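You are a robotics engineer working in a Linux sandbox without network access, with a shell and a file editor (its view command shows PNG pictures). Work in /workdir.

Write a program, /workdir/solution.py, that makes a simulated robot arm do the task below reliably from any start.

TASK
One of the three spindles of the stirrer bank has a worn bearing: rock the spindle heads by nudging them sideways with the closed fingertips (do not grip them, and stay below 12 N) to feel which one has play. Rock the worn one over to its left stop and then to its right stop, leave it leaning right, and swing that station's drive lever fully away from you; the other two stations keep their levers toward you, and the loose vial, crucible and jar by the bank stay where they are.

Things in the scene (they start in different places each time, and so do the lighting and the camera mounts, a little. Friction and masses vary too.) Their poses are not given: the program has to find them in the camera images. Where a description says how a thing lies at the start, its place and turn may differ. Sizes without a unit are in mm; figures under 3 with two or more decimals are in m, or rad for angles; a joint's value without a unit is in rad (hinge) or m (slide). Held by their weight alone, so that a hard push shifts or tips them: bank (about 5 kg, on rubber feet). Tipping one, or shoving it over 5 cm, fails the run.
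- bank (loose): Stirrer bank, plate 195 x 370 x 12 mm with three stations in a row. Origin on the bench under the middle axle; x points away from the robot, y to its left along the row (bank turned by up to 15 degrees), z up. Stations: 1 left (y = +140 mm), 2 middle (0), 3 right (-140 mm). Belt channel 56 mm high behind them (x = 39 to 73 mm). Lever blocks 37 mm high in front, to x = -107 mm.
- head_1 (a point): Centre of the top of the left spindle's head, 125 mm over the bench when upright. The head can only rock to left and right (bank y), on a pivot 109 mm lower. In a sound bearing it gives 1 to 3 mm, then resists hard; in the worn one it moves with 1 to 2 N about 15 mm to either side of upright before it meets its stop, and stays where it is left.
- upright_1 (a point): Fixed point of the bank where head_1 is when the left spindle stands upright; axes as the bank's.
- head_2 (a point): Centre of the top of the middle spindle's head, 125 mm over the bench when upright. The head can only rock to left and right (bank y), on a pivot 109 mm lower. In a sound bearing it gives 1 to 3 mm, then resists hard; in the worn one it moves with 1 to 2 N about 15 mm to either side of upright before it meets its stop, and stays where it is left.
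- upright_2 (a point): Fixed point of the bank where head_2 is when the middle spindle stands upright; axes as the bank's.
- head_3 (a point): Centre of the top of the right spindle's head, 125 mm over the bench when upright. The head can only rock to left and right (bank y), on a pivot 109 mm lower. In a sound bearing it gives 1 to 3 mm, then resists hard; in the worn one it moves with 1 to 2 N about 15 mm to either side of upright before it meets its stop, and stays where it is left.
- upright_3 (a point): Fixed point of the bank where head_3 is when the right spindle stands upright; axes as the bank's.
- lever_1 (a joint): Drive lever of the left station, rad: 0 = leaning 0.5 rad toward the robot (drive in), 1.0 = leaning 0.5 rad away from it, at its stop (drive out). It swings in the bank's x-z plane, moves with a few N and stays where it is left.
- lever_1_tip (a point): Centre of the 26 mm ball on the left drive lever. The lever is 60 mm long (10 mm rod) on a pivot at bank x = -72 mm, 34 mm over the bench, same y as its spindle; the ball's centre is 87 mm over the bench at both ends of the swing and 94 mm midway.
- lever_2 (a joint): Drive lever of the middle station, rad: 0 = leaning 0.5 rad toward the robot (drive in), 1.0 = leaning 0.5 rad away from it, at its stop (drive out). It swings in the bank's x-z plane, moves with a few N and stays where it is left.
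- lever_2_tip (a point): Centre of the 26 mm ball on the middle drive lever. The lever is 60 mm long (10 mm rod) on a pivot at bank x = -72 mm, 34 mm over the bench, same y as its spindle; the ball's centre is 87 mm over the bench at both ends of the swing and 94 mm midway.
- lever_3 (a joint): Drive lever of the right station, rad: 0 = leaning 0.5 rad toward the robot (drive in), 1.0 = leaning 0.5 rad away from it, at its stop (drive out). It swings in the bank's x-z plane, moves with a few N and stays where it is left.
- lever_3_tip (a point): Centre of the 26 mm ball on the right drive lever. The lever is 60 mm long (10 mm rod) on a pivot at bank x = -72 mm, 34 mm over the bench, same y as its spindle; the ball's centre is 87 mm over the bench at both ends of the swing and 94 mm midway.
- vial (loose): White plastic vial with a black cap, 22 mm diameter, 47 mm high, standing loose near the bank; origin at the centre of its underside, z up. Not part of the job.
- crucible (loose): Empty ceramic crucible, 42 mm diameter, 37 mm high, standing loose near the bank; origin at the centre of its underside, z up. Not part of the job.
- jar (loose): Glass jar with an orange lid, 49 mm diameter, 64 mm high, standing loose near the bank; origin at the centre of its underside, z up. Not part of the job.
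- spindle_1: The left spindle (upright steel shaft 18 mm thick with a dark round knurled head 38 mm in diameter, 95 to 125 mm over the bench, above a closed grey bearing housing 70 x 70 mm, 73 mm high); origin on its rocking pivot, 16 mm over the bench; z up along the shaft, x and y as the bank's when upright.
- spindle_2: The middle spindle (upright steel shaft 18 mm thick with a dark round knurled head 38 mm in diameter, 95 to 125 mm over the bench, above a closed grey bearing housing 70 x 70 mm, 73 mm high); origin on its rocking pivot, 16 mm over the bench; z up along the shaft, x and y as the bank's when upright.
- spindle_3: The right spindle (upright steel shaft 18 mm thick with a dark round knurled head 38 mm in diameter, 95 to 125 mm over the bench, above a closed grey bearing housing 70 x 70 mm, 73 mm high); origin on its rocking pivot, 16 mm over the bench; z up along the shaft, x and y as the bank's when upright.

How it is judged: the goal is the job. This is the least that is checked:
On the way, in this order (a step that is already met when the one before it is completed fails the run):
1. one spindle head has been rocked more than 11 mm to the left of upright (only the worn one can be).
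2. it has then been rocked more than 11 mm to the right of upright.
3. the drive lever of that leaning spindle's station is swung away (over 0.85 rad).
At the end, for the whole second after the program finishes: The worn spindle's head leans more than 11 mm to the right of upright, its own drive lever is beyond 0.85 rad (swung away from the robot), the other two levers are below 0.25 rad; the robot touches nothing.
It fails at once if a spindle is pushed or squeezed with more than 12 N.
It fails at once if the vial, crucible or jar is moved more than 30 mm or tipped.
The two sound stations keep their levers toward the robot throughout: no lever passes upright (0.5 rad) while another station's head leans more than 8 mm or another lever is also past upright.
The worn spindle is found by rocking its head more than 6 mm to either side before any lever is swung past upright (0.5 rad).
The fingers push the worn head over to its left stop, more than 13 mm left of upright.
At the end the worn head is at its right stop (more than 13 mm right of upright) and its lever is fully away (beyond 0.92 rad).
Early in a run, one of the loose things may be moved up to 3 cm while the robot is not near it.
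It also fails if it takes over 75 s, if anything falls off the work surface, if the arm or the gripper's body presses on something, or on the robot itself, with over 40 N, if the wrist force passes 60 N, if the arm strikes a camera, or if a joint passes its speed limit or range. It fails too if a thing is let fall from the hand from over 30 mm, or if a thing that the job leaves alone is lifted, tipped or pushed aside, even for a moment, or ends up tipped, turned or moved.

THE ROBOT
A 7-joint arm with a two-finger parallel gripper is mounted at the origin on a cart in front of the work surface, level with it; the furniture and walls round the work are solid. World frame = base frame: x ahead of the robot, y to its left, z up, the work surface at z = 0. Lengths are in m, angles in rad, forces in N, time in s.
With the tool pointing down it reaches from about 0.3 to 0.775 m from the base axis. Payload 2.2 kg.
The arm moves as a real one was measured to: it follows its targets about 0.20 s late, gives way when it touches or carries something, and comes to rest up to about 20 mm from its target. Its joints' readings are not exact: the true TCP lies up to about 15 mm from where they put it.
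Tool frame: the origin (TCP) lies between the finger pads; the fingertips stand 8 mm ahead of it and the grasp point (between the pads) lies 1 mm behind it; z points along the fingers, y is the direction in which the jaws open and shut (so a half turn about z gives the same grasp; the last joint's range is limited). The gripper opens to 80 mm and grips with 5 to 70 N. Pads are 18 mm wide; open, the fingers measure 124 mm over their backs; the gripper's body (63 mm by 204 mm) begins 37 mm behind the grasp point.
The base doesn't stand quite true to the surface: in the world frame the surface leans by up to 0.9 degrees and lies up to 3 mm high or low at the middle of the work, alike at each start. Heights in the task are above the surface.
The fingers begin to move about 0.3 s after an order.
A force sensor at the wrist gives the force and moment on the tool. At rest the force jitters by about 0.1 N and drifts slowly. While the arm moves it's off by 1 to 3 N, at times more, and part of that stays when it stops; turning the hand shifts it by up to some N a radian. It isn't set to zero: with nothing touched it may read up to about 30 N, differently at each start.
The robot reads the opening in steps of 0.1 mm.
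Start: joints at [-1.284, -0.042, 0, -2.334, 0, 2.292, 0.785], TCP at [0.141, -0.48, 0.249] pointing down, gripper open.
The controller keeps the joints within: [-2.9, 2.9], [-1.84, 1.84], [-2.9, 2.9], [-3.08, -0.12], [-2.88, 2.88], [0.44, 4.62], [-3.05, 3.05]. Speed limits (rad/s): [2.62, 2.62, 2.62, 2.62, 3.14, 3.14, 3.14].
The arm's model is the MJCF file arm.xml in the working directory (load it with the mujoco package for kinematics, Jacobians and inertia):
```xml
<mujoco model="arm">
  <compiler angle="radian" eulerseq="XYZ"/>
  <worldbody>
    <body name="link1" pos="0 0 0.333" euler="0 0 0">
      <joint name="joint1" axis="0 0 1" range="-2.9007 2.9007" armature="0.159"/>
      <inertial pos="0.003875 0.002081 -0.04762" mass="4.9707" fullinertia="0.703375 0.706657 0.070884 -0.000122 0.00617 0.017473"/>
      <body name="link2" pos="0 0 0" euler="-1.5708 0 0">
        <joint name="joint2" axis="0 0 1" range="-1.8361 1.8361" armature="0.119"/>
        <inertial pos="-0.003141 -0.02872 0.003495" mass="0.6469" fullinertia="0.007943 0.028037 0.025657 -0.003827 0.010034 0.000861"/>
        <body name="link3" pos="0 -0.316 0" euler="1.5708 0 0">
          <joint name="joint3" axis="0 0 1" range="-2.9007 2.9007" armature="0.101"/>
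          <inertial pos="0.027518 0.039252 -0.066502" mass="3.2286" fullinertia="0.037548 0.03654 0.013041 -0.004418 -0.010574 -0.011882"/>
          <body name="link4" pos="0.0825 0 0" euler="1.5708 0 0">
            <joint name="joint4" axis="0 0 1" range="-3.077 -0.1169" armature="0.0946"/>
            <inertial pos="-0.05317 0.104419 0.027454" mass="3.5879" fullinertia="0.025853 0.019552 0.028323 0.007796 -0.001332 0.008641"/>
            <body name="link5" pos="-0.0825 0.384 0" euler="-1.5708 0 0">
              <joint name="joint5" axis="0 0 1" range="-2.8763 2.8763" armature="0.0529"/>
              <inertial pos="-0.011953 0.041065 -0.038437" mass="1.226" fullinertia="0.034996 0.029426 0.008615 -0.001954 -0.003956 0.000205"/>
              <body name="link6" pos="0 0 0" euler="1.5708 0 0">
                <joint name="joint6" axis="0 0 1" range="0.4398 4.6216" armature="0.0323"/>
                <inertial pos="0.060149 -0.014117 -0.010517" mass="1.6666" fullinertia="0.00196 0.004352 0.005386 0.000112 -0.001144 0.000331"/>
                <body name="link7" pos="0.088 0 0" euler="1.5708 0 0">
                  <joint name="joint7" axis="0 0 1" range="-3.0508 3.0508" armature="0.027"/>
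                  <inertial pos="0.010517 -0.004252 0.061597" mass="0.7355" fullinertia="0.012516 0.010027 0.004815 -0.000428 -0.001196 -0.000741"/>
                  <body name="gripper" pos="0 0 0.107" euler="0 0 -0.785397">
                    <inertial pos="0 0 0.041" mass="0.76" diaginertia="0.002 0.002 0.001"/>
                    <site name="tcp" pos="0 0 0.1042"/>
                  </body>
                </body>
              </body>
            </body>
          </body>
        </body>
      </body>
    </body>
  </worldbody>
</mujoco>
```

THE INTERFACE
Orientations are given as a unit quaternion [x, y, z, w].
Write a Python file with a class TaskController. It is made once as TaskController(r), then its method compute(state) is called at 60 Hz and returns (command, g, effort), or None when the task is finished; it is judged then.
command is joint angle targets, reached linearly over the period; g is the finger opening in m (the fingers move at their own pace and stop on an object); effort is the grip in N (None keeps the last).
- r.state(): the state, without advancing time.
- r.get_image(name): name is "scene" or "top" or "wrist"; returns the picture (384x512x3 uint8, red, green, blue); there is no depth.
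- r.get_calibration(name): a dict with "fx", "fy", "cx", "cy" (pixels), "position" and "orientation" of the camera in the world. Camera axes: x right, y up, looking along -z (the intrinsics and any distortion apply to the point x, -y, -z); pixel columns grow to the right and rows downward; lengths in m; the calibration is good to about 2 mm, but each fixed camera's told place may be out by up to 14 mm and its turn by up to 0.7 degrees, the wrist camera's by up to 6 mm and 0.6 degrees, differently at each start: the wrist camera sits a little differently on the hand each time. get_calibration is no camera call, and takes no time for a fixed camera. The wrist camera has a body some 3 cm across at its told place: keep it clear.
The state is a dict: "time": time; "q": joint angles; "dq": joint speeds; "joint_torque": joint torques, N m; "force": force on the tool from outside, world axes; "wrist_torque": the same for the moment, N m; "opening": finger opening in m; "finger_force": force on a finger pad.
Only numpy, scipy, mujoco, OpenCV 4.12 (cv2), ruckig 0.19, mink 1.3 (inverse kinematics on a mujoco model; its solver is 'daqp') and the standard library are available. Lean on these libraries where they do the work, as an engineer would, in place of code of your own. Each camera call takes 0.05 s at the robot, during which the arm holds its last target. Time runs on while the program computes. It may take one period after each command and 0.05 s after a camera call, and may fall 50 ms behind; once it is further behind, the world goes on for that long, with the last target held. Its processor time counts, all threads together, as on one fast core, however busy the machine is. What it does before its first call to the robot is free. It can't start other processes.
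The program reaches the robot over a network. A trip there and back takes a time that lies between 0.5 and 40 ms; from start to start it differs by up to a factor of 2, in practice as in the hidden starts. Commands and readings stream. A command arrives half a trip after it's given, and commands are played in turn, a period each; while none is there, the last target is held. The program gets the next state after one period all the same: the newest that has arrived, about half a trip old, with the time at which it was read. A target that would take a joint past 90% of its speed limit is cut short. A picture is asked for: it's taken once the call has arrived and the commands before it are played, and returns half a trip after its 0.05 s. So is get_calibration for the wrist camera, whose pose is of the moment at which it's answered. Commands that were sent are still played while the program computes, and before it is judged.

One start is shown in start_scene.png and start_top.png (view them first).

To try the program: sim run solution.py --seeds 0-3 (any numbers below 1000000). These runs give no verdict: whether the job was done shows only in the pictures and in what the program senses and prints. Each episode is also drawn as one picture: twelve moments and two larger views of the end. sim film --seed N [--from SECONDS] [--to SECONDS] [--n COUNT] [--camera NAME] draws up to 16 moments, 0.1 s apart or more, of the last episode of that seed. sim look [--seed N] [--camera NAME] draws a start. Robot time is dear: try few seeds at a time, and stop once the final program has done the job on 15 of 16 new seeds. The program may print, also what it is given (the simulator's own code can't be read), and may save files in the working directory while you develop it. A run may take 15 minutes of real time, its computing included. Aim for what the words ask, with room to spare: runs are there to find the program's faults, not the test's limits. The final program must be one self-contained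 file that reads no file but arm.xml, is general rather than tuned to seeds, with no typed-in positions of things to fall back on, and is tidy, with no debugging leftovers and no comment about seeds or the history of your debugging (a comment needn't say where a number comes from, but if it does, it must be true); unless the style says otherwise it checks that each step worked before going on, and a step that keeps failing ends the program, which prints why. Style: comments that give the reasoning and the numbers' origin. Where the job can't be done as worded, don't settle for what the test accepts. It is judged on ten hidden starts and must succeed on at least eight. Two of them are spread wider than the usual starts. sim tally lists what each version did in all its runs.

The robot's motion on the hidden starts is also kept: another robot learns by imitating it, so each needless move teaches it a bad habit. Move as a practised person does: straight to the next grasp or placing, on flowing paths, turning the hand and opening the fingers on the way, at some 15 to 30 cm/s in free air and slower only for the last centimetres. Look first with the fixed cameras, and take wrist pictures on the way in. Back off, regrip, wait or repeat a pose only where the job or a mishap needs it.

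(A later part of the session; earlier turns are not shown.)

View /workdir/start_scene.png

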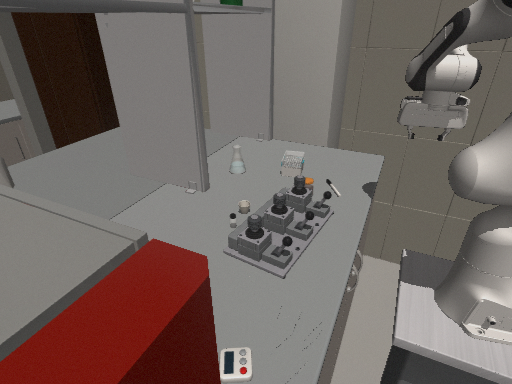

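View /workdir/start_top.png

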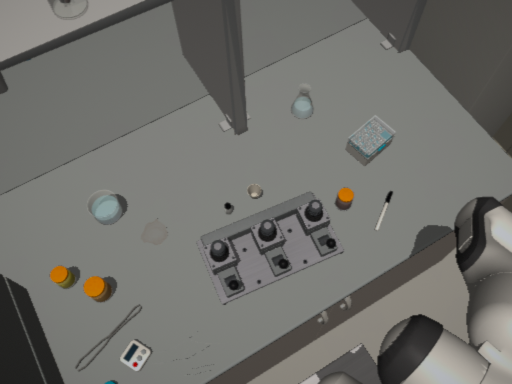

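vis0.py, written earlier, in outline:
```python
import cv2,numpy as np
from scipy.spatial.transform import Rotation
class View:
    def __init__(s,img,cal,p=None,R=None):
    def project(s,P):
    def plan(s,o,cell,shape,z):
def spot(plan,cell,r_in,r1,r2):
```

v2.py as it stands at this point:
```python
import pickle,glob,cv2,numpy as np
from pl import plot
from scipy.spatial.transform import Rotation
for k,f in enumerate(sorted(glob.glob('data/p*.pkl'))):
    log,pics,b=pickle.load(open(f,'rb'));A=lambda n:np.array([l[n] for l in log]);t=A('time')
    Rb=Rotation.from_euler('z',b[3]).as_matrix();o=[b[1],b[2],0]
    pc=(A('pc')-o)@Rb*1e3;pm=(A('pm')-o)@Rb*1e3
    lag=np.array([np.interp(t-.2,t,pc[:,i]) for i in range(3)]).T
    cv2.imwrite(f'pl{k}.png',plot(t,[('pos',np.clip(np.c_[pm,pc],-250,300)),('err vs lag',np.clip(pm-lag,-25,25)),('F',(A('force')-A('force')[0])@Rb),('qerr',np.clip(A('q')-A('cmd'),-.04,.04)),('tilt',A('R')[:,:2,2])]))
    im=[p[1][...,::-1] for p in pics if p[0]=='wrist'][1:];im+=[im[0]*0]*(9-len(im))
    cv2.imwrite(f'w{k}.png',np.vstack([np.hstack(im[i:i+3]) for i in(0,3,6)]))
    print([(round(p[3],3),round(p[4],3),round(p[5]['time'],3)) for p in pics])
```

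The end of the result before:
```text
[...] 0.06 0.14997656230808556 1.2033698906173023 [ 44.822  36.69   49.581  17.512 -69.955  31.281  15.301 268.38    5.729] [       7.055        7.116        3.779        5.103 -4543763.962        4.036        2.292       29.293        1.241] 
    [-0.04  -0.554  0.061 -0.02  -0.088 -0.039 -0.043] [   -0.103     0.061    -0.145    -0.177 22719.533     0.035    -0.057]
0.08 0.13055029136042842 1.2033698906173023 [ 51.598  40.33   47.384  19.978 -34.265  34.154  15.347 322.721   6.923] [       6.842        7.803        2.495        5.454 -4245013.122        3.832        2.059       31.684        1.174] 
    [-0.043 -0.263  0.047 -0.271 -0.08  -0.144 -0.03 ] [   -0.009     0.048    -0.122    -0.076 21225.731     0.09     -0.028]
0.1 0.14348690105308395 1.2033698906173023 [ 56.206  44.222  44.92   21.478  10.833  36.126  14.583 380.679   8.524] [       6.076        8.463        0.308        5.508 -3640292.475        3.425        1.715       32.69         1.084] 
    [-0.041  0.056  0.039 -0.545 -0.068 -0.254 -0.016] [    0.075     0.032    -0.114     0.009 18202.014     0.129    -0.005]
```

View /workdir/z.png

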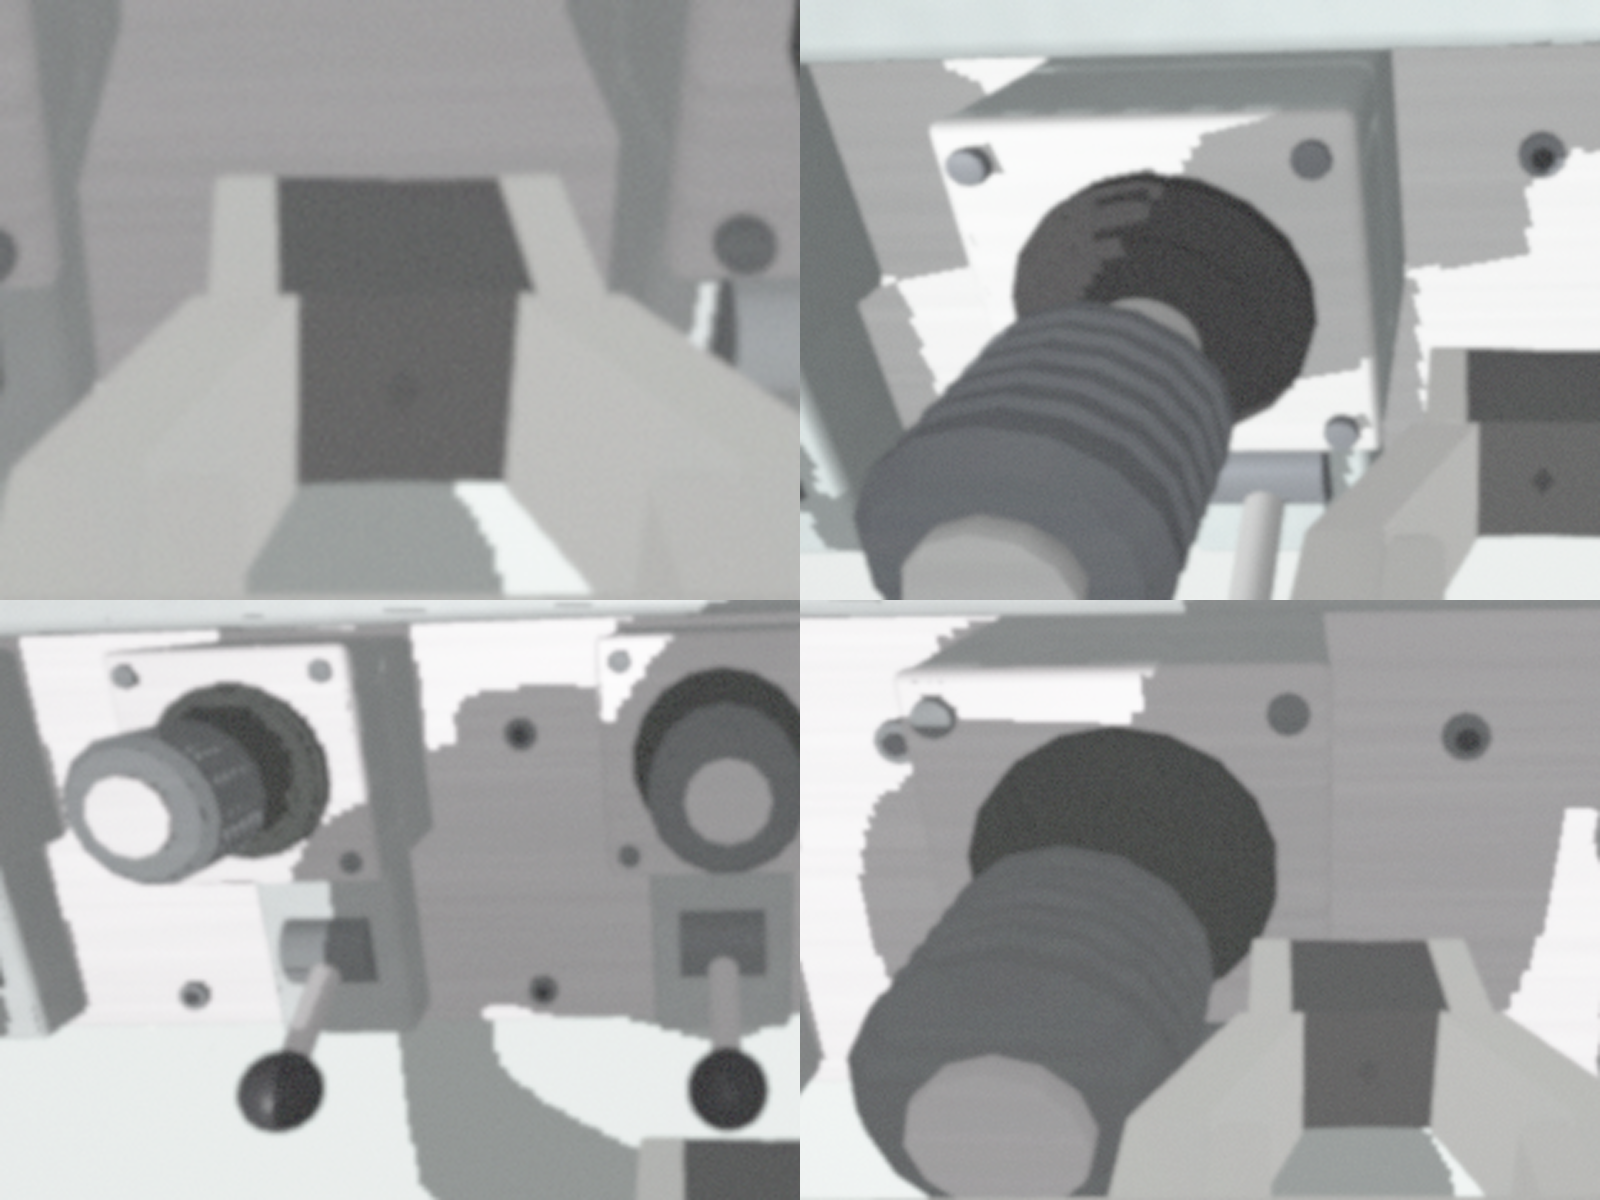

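```bash
cd /workdir; cat > armsim.py <<'E'
import pickle,glob,numpy as np,mujoco
from scipy.optimize import least_squares
np.set_printoptions(precision=3,suppress=True,linewidth=160)
class Arm:
    def __init__(s,P,q):
        s.m=mujoco.MjModel.from_xml_path('arm.xml');s.m.opt.timestep=1/300;s.m.opt.gravity[:]=0
        s.Kq=P[:7];s.Dq=P[7:14];s.m.dof_frictionloss[:]=np.abs(P[14:21]);s.b=P[21:28]
        s.m.dof_solimp[:]=[.99,.999,.001,.5,2];s.m.dof_damping[:]=np.abs(s.Dq)
        s.Kx=np.repeat(P[28:30],3);s.Dx=np.repeat(P[30:32],3)
        s.d=mujoco.MjData(s.m);s.d.qpos[:]=q;s.J=np.zeros((6,7))
    def step(s,qd,F=np.zeros(3)):
        d=s.d;mujoco.mj_step1(s.m,d);mujoco.mj_jacSite(s.m,d,s.J[:3],s.J[3:],0);J=s.J;e=qd-d.qpos
        d.qfrc_applied[:]=s.Kq*e+J.T@(s.Kx*(J@e)-s.Dx*(J@d.qvel))+s.b+J[:3].T@F;mujoco.mj_step2(s.m,d)
if __name__=='__main__':
    L=[]
    for f in sorted(glob.glob('data/p*.pkl')):
        log=pickle.load(open(f,'rb'))[0];A=lambda n:np.array([l[n] for l in log]);L.append((A('time'),A('cmd'),A('q'),A('force'),A('pm')))
    def res(P):
        out=[]
        for t0,c,q,F,pm in L:
            t=np.arange(.35,t0[-1],1/300);I=lambda X,dl=0:np.array([np.interp(t-dl,t0,x) for x in X.T]).T
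            C=I(c,P[32]);Q=I(q);PM=I(pm);FF=(I(F)-F[(t0>11)&(t0<11.8)].mean(0))*((t>11.9)&(t<15.5))[:,None];a=Arm(P,q[0])
            for i in range(len(t)):
                a.step(C[i],FF[i])
                if i%10==0:out.append(np.r_[(a.d.qpos-Q[i])*200,(a.d.site_xpos[0]-PM[i])*1e3])
        res.o=np.array(out);return np.r_[res.o.ravel(),(P-P0)/S*5]
    P0=np.array([50,40,45,22,35,35,15, 7,8,4,5,3,3.8,2, .8,1,.6,.7,.4,.4,.3, 0,-.5,0,-.5,0,0,0, 370,8,33,1.1,.085]);S=np.maximum(abs(P0)*.5,.3);S[-1]=.03
    r=least_squares(lambda x:res(P0+(x-10)*S),np.full(33,10.),diff_step=1e-3,max_nfev=14)
    P=P0+(r.x-10)*S;res(P);print(res.o.std(0));print(P[:28].reshape(4,7),P[28:]);np.save('P.npy',P)
E
time python armsim.py
```

```text
[0.234 0.405 0.265 0.378 0.029 0.432 0.198 0.541 0.55  0.432]
[[68.909 41.826 52.572 20.089 35.261 39.104  7.765]
 [ 9.074  8.162  3.837  5.714  3.001  4.044  1.002]
 [ 0.917  1.074  0.725  0.752  0.438  0.88   0.254]
 [-0.029  1.882  0.012 -1.39  -0.036 -0.463 -0.017]] [309.707   8.424  27.433   1.187   0.087]

real	3m36.309s
user	3m42.508s
sys	0m0.444s
```

```bash
cd /workdir; cat > vis1.py <<'E'
import cv2,numpy as np,pickle,glob,mujoco
from scipy.spatial.transform import Rotation
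from scipy.optimize import least_squares
from vis0 import *
np.set_printoptions(precision=2,suppress=True,linewidth=160)
# hand-picked rough pixel centres -> geometry by bundle adjustment on edges
def ring(c,r,ax,n=48):
    ax=ax/np.linalg.norm(ax);a=np.cross(ax,[0,1,.01]);a/=np.linalg.norm(a);b=np.cross(ax,a);t=np.linspace(0,2*np.pi,n,endpoint=False)[:,None]
    return c+r*(np.cos(t)*a+np.sin(t)*b)
def outl(v,x,G):
    R=Rotation.from_euler('z',x[3]).as_matrix();W=lambda p:R@p+x[:3];o=[]
    for i,y in enumerate(STATION_Y):
        for c,r,ax,s in((W([0,y,G[1]]),G[0],np.array([0,0,1.]),1),(W([0,y+x[4+i],G[3]]),G[2],np.array([0,0,1.]),-1),(W(BALL+[0,y,0]),.013,None,1)):
            if ax is None:ax=c-v.p
            uv=v.project(ring(c,r,ax));t=np.roll(uv,1,0)-np.roll(uv,-1,0);n=t[:,::-1]*[1,-1];n/=np.linalg.norm(n,axis=1)[:,None];n*=np.sign(((uv-uv.mean(0))*n).sum())*s
            o.append(np.c_[uv,n])
    return np.vstack(o)
def edges(v,o,reach):
    s=np.arange(-reach-1,reach+1.1,.5);P=(o[:,None,:2]+s[:,None]*o[:,None,2:]).astype(np.float32)
    pr=cv2.remap(np.log(cv2.GaussianBlur(v.grey,(0,0),.7)+20),P[...,0],P[...,1],cv2.INTER_LINEAR,borderMode=cv2.BORDER_REPLICATE)
    g=pr[:,4:]-pr[:,:-4];k=g.argmax(1);ok=(g.max(1)>.15)&(k>0)&(k<g.shape[1]-1)&(o[:,0]>5)&(o[:,0]<506)&(o[:,1]>5)&(o[:,1]<378)
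    return o[:,:2]+s[2:-2][k][:,None]*o[:,2:],ok
for k,f in enumerate(sorted(glob.glob('data/p*.pkl'))):
    log,pics,b=pickle.load(open(f,'rb'));V=[View(p[1],p[2]) for p in pics if p[0]=='wrist'][1:]
    v=V[0];G=np.array([.024,.074,.010,.125])
    px=[[(274,261),(118,261),(274,159),(64,164)],[(286,268),(134,271),(291,178),(87,182)]][k]
    def r0(x):
        R=Rotation.from_euler('z',x[3]).as_matrix();return (v.project(np.array([BALL+[0,-.14,0],BALL,[0,-.14,.125],[0,0,.125]])@R.T+x[:3])-px).ravel()
    s=least_squares(r0,[b[1],b[2],0,b[3]]);print('top',np.array(b[1:])*1e3,'wrist',s.x*1e3,s.fun)
    X=[];ims=[]
    for j,v in enumerate(V):
        x=np.r_[s.x,0,.015*(k==1 and j>4),0];x0=x.copy();g=G.copy()
        for reach in(9,6,3,2):
            o=outl(v,x,g);e,ok=edges(v,o,reach)
            r=least_squares(lambda z:np.r_[((outl(v,z[:7],z[7:])[:,:2]-e)*o[:,2:]).sum(1)[ok],(z[:7]-x0)/[.01,.01,.01,.03,.005,.005,.005],(z[7:]-G)/[.005,.003,.005,.0005]],np.r_[x,g],loss='cauchy',f_scale=reach/3,x_scale=.001)
            x,g=r.x[:7],r.x[7:]
        print(j,x*1e3,g*1e3,ok.sum())
        im=v.img[...,::-1].copy()
        for p,a in zip(outl(v,x,g),ok):
            if abs(p[:2]).max()<600:cv2.circle(im,tuple(np.round(p[:2]).astype(int).tolist()),1,(0,255,0) if a else (0,0,255),-1)
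        ims.append(im)
    ims+=[im*0];cv2.imwrite(f'w{k}.png',np.vstack([np.hstack(ims[i:i+3]) for i in(0,3,6)]))
E
python vis1.py
```

View /workdir/w1.png

```text
top [581.    -5.    34.91] wrist [582.58  -5.42   4.9   47.29] [-1.25 -0.67 -1.36  2.8   0.38 -0.99  1.57 -0.6 ]
0 [582.27  -6.66   2.3   46.78  -0.    -0.83   1.52] [ 25.57  77.29   9.85 132.91] 227
1 [584.71  -5.97   4.82  42.36  -0.    -0.     0.88] [ 24.83  82.34   9.77 133.31] 110
2 [582.01  -3.41   1.91  43.75  -0.    -0.     1.23] [ 26.17  76.65  10.24 130.57] 138
3 [585.53  -3.83   7.18  46.89  -0.     0.53   1.68] [ 25.53  74.57   9.95 127.83] 175
4 [585.08  -2.37   7.71  51.42  -0.     0.07   0.  ] [ 25.82  73.66   9.83 125.02] 82
5 [585.88  -1.64   9.19  54.01   0.     2.21   0.  ] [ 25.69  72.7    9.87 125.03] 71
6 [585.85  -1.88   8.42  52.91   0.     1.99   0.  ] [ 25.71  73.51   9.94 125.02] 81
7 [577.54   4.42 -48.33  60.22   0.     0.    -0.  ] [ 25.92  73.91  10.   125.  ] 28
top [ 566.    -41.   -209.44] wrist [ 551.35  -50.94    0.6  -195.19] [-1.18  2.27 -0.75  2.93 -0.87 -2.7   2.33 -1.22]
0 [ 551.64  -52.03   -4.09 -203.09    0.     -0.8     2.07] [ 25.32  80.01   9.73 136.53] 243
1 [ 550.66  -48.19   -3.57 -209.62    0.     -0.      1.25] [ 26.14  76.54  10.22 131.62] 143
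2 [ 551.37  -47.95   -1.9  -201.32   -0.      0.      1.57] [ 25.67  76.27   9.36 130.29] 137
3 [ 553.89  -50.66   -0.83 -209.09   -0.      3.01    2.15] [ 26.29  77.7    9.96 132.52] 160
4 [ 554.19  -46.74    4.26 -199.94    0.      0.26   -0.  ] [ 25.65  73.75   9.56 125.01] 76
5 [ 555.5   -46.19    4.   -199.31   -0.     17.52    0.  ] [ 25.33  74.76   9.06 124.99] 65
6 [ 555.4   -46.37    5.09 -200.33    0.     17.59   -0.  ] [ 25.35  73.77  10.54 125.01] 57
7 [ 556.69  -44.36    1.66 -193.72    0.     15.     -0.  ] [ 25.91  73.45  10.   125.  ] 67
```

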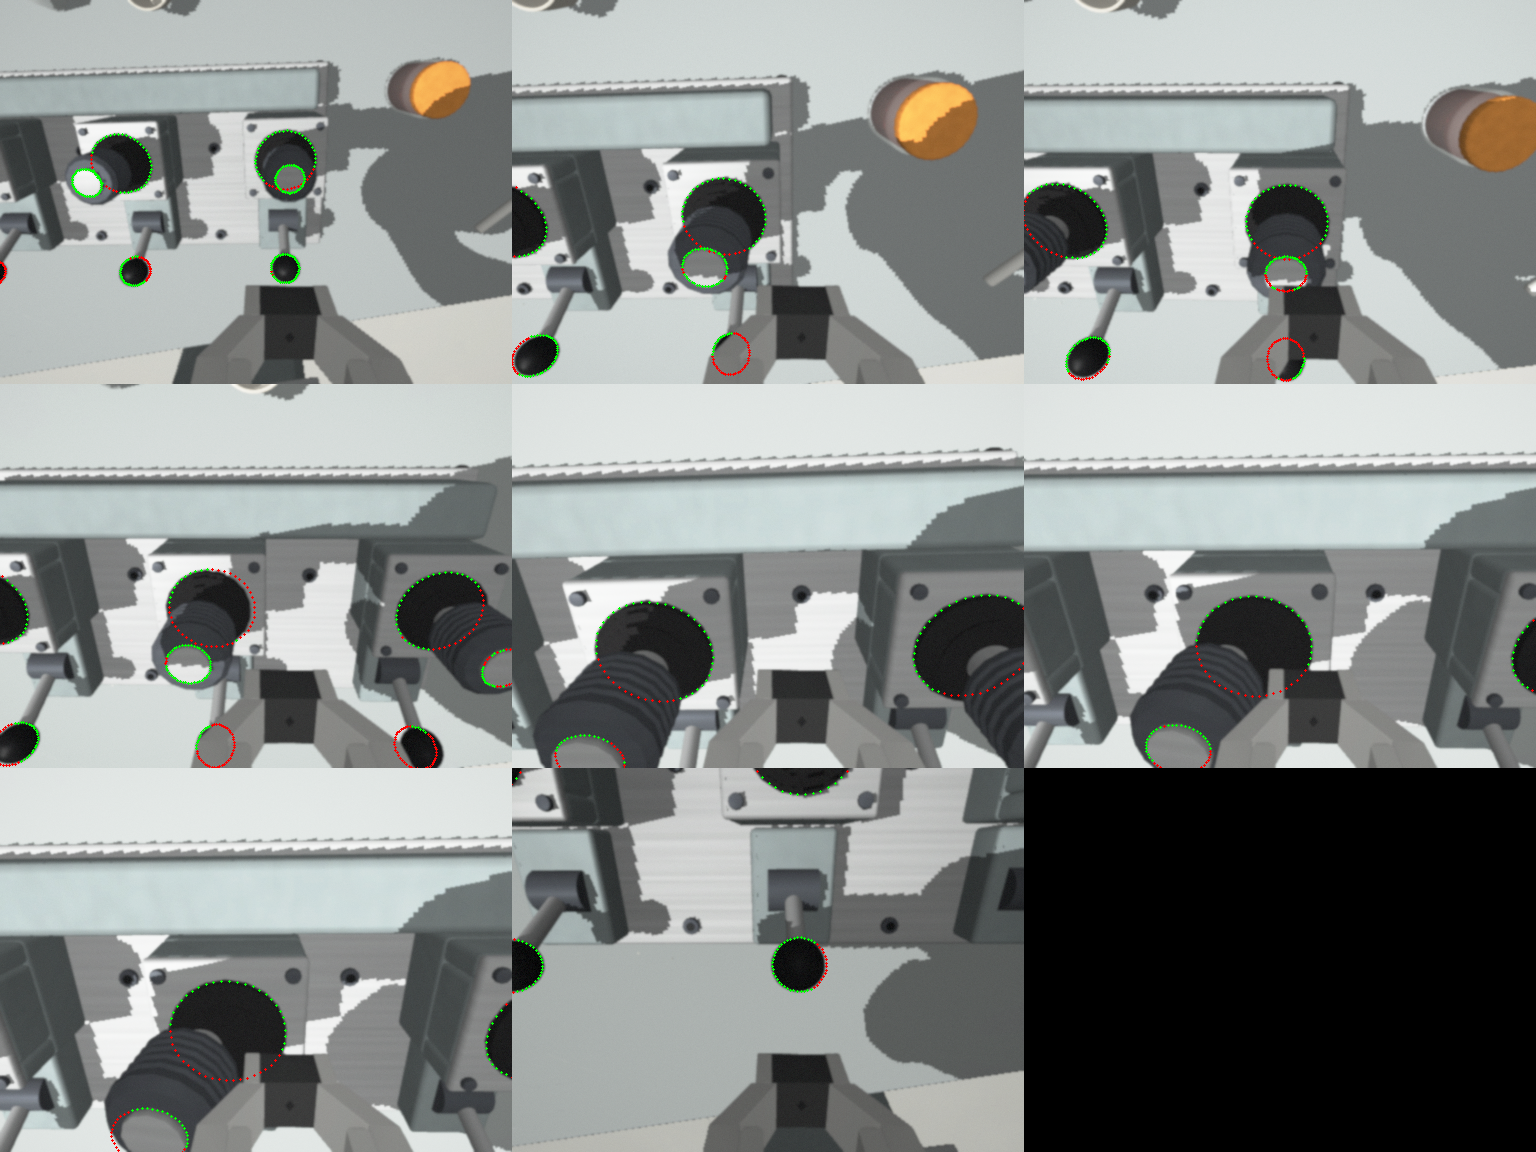

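```bash
cd /workdir; cat > vis2.py <<'E'
exec(open('vis1.py').read().split('for k,f in enum')[0])
import sys
RV=lambda r:Rotation.from_rotvec(r).as_matrix()
def outl(v,x,G,dv,lean):
    # x: bank 6, mount 6, levers 3
    R=RV([0,0,x[5]])@RV([x[3],x[4],0]);W=lambda p:R@p+x[:3];o=[];vis=[]
    p=v.p+v.R@(x[6:9]+dv[:3]);Rc=v.R@RV(x[9:12]+dv[3:])
    def proj(P):
        c=(P-p)@Rc*[1,-1,-1];u=c[...,:2]/c[...,2:];r2=np.minimum((u**2).sum(-1,keepdims=True),1.3);return u*(1+G[4]*r2)*v.f*(1+G[5])+v.c
    for i,y in enumerate(STATION_Y):
        a=x[12+i]-.5;ax=R@np.array([0,lean[i]/.109,1]);ax/=np.linalg.norm(ax);pv=W([0,y,.016])
        for kk,(c,r,ax_,s) in enumerate(((W([0,y,G[1]]),G[0],R[:,2],1),(pv+ax*(G[3]-.016),G[2],ax,-1),(W([-.072+.06*np.sin(a),y,.034+.06*np.cos(a)]),G[6],None,1))):
            if ax_ is None:ax_=c-p
            P=ring(c,r,ax_);uv=proj(P);t=np.roll(uv,1,0)-np.roll(uv,-1,0);n=t[:,::-1]*[1,-1];n/=np.linalg.norm(n,axis=1)[:,None];n*=np.sign(((uv-uv.mean(0))*n).sum())*s
            o.append(np.c_[uv,n]);ok=~((uv[:,1]>270)&(abs(uv[:,0]-290)<52+np.maximum(0,uv[:,1]-300)))
            if kk!=1:
                for h in(.08,.094,.108):
                    c2=pv+ax*h;q=P+(p-P)*((c2[2]-P[:,2])/(p[2]-P[:,2]))[:,None];ok&=np.linalg.norm(q-c2,axis=1)>.021
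            vis.append(ok)
    return np.vstack(o),np.concatenate(vis)
for k,f in enumerate(sorted(glob.glob('data/p*.pkl'))):
    log,pics,b=pickle.load(open(f,'rb'));V=[View(p[1],p[2]) for p in pics if p[0]=='wrist'][1:]
    x=np.zeros(15);x[[0,1,2,5]]=[[.584,-.004,.006,.047],[.553,-.048,.002,-.2]][k]
    z0=np.r_[x,.0257,.074,.0098,.126,0,0,.013,0,0,0,[.002,.017][k],np.zeros(48)]
    S=np.r_[.02,.02,.02,.02,.02,.05,[.003]*3,[.005]*3,[.05]*3,.005,.005,.005,.005,.1,.03,.002,[.003]*4,np.tile([.0005]*3+[.001]*3,8)];z=z0.copy()
    O=lambda z,j:outl(V[j],z[:15],z[15:22],z[26+6*j:32+6*j],z[[22,25 if j>4 else 23,24]])
    for reach in(10,7,4,3,2):
        E=[]
        for j in range(8):
            o,vis=O(z,j);e,ok=edges(V[j],o,reach);E.append((o,e,ok&vis,vis))
        F=lambda z:np.concatenate([((O(z,j)[0][:,:2]-e)*o[:,2:]).sum(1)[ok] for j,(o,e,ok,_) in enumerate(E)])
        def FF(u):
            r=F(z0+u*S);c=reach/3;return np.r_[np.sign(r)*c*np.sqrt(np.log1p((r/c)**2)),u]
        r=least_squares(FF,(z-z0)/S,max_nfev=4);z=z0+r.x*S
    print('bank',z[:6]*1e3,'mount',z[6:12]*1e3,'lev',z[12:15],'\nG',z[15:22]*1e3,'lean',z[22:26]*1e3,'rms',F(z).std(),[(int(e[2].sum())) for e in E]);print(z[26:].reshape(8,6)*1e3)
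    ims=[]
    for j,v in enumerate(V):
        im=v.img[...,::-1].copy()
        for p,a,w in zip(O(z,j)[0],*E[j][2:]):
            if w and abs(p[:2]).max()<600:cv2.circle(im,tuple(np.round(p[:2]).astype(int).tolist()),1,(0,255,0) if a else (0,0,255),-1)
        ims.append(im)
    ims+=[im*0];cv2.imwrite(f'w{k}.png',np.vstack([np.hstack(ims[i:i+3]) for i in(0,3,6)]))
E
time python vis2.py
```

View /workdir/w1.png

```text
bank [585.1    2.24   2.86   1.18 -12.87  28.65] mount [ -0.33  -1.13  -1.23   4.39  28.83 -17.4 ] lev [0.09 0.05 0.  ] 
G [ 25.63  74.82  10.19 128.16  -3.12  15.05  12.38] lean [-0.    0.18  0.15  1.34] rms 0.5480198044758202 [237, 120, 140, 190, 72, 66, 65, 48]
[[-1.24  0.53  0.37  0.18  1.08  1.37]
 [-0.9   0.46 -0.04  0.18  0.62 -0.11]
 [ 0.06  0.25  0.11  0.53  0.11 -0.09]
 [-0.16 -0.06  0.19 -0.34  0.49 -0.58]
 [ 0.11 -0.44  0.01 -0.19 -0.07 -0.74]
 [ 0.72 -0.38 -0.17 -0.04 -0.26 -0.28]
 [ 0.41 -0.33  0.05 -0.09 -0.26 -0.21]
 [ 0.99 -0.06 -0.55 -0.06 -0.55 -0.05]]
bank [ 553.88  -41.29   -0.3     0.43   -5.55 -215.5 ] mount [ -0.35  -0.89  -1.34  -3.82  32.86 -11.91] lev [0.01 0.03 0.1 ] 
G [ 25.43  75.17  10.05 129.32   0.89   8.54  12.17] lean [ 0.   -0.19 -0.17 15.01] rms 0.5291742429016644 [232, 134, 127, 196, 65, 51, 54, 81]
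[[-1.39  0.41  0.36 -0.05  1.3   1.24]
 [-1.07  0.22  0.09  0.3   0.95 -0.12]
 [-0.07  0.02 -0.03  0.4   0.15 -0.19]
 [-0.23  0.11 -0.2  -0.71  0.48  0.32]
 [ 0.36 -0.27 -0.12 -0.06 -0.27 -0.78]
 [ 0.76 -0.33  0.31  0.02 -0.23 -0.03]
 [ 0.43 -0.25  0.49 -0.06 -0.3  -0.15]
 [ 1.2   0.07 -0.93 -0.01 -0.76 -0.77]]

real	2m20.285s
user	2m32.721s
sys	0m0.426s
```

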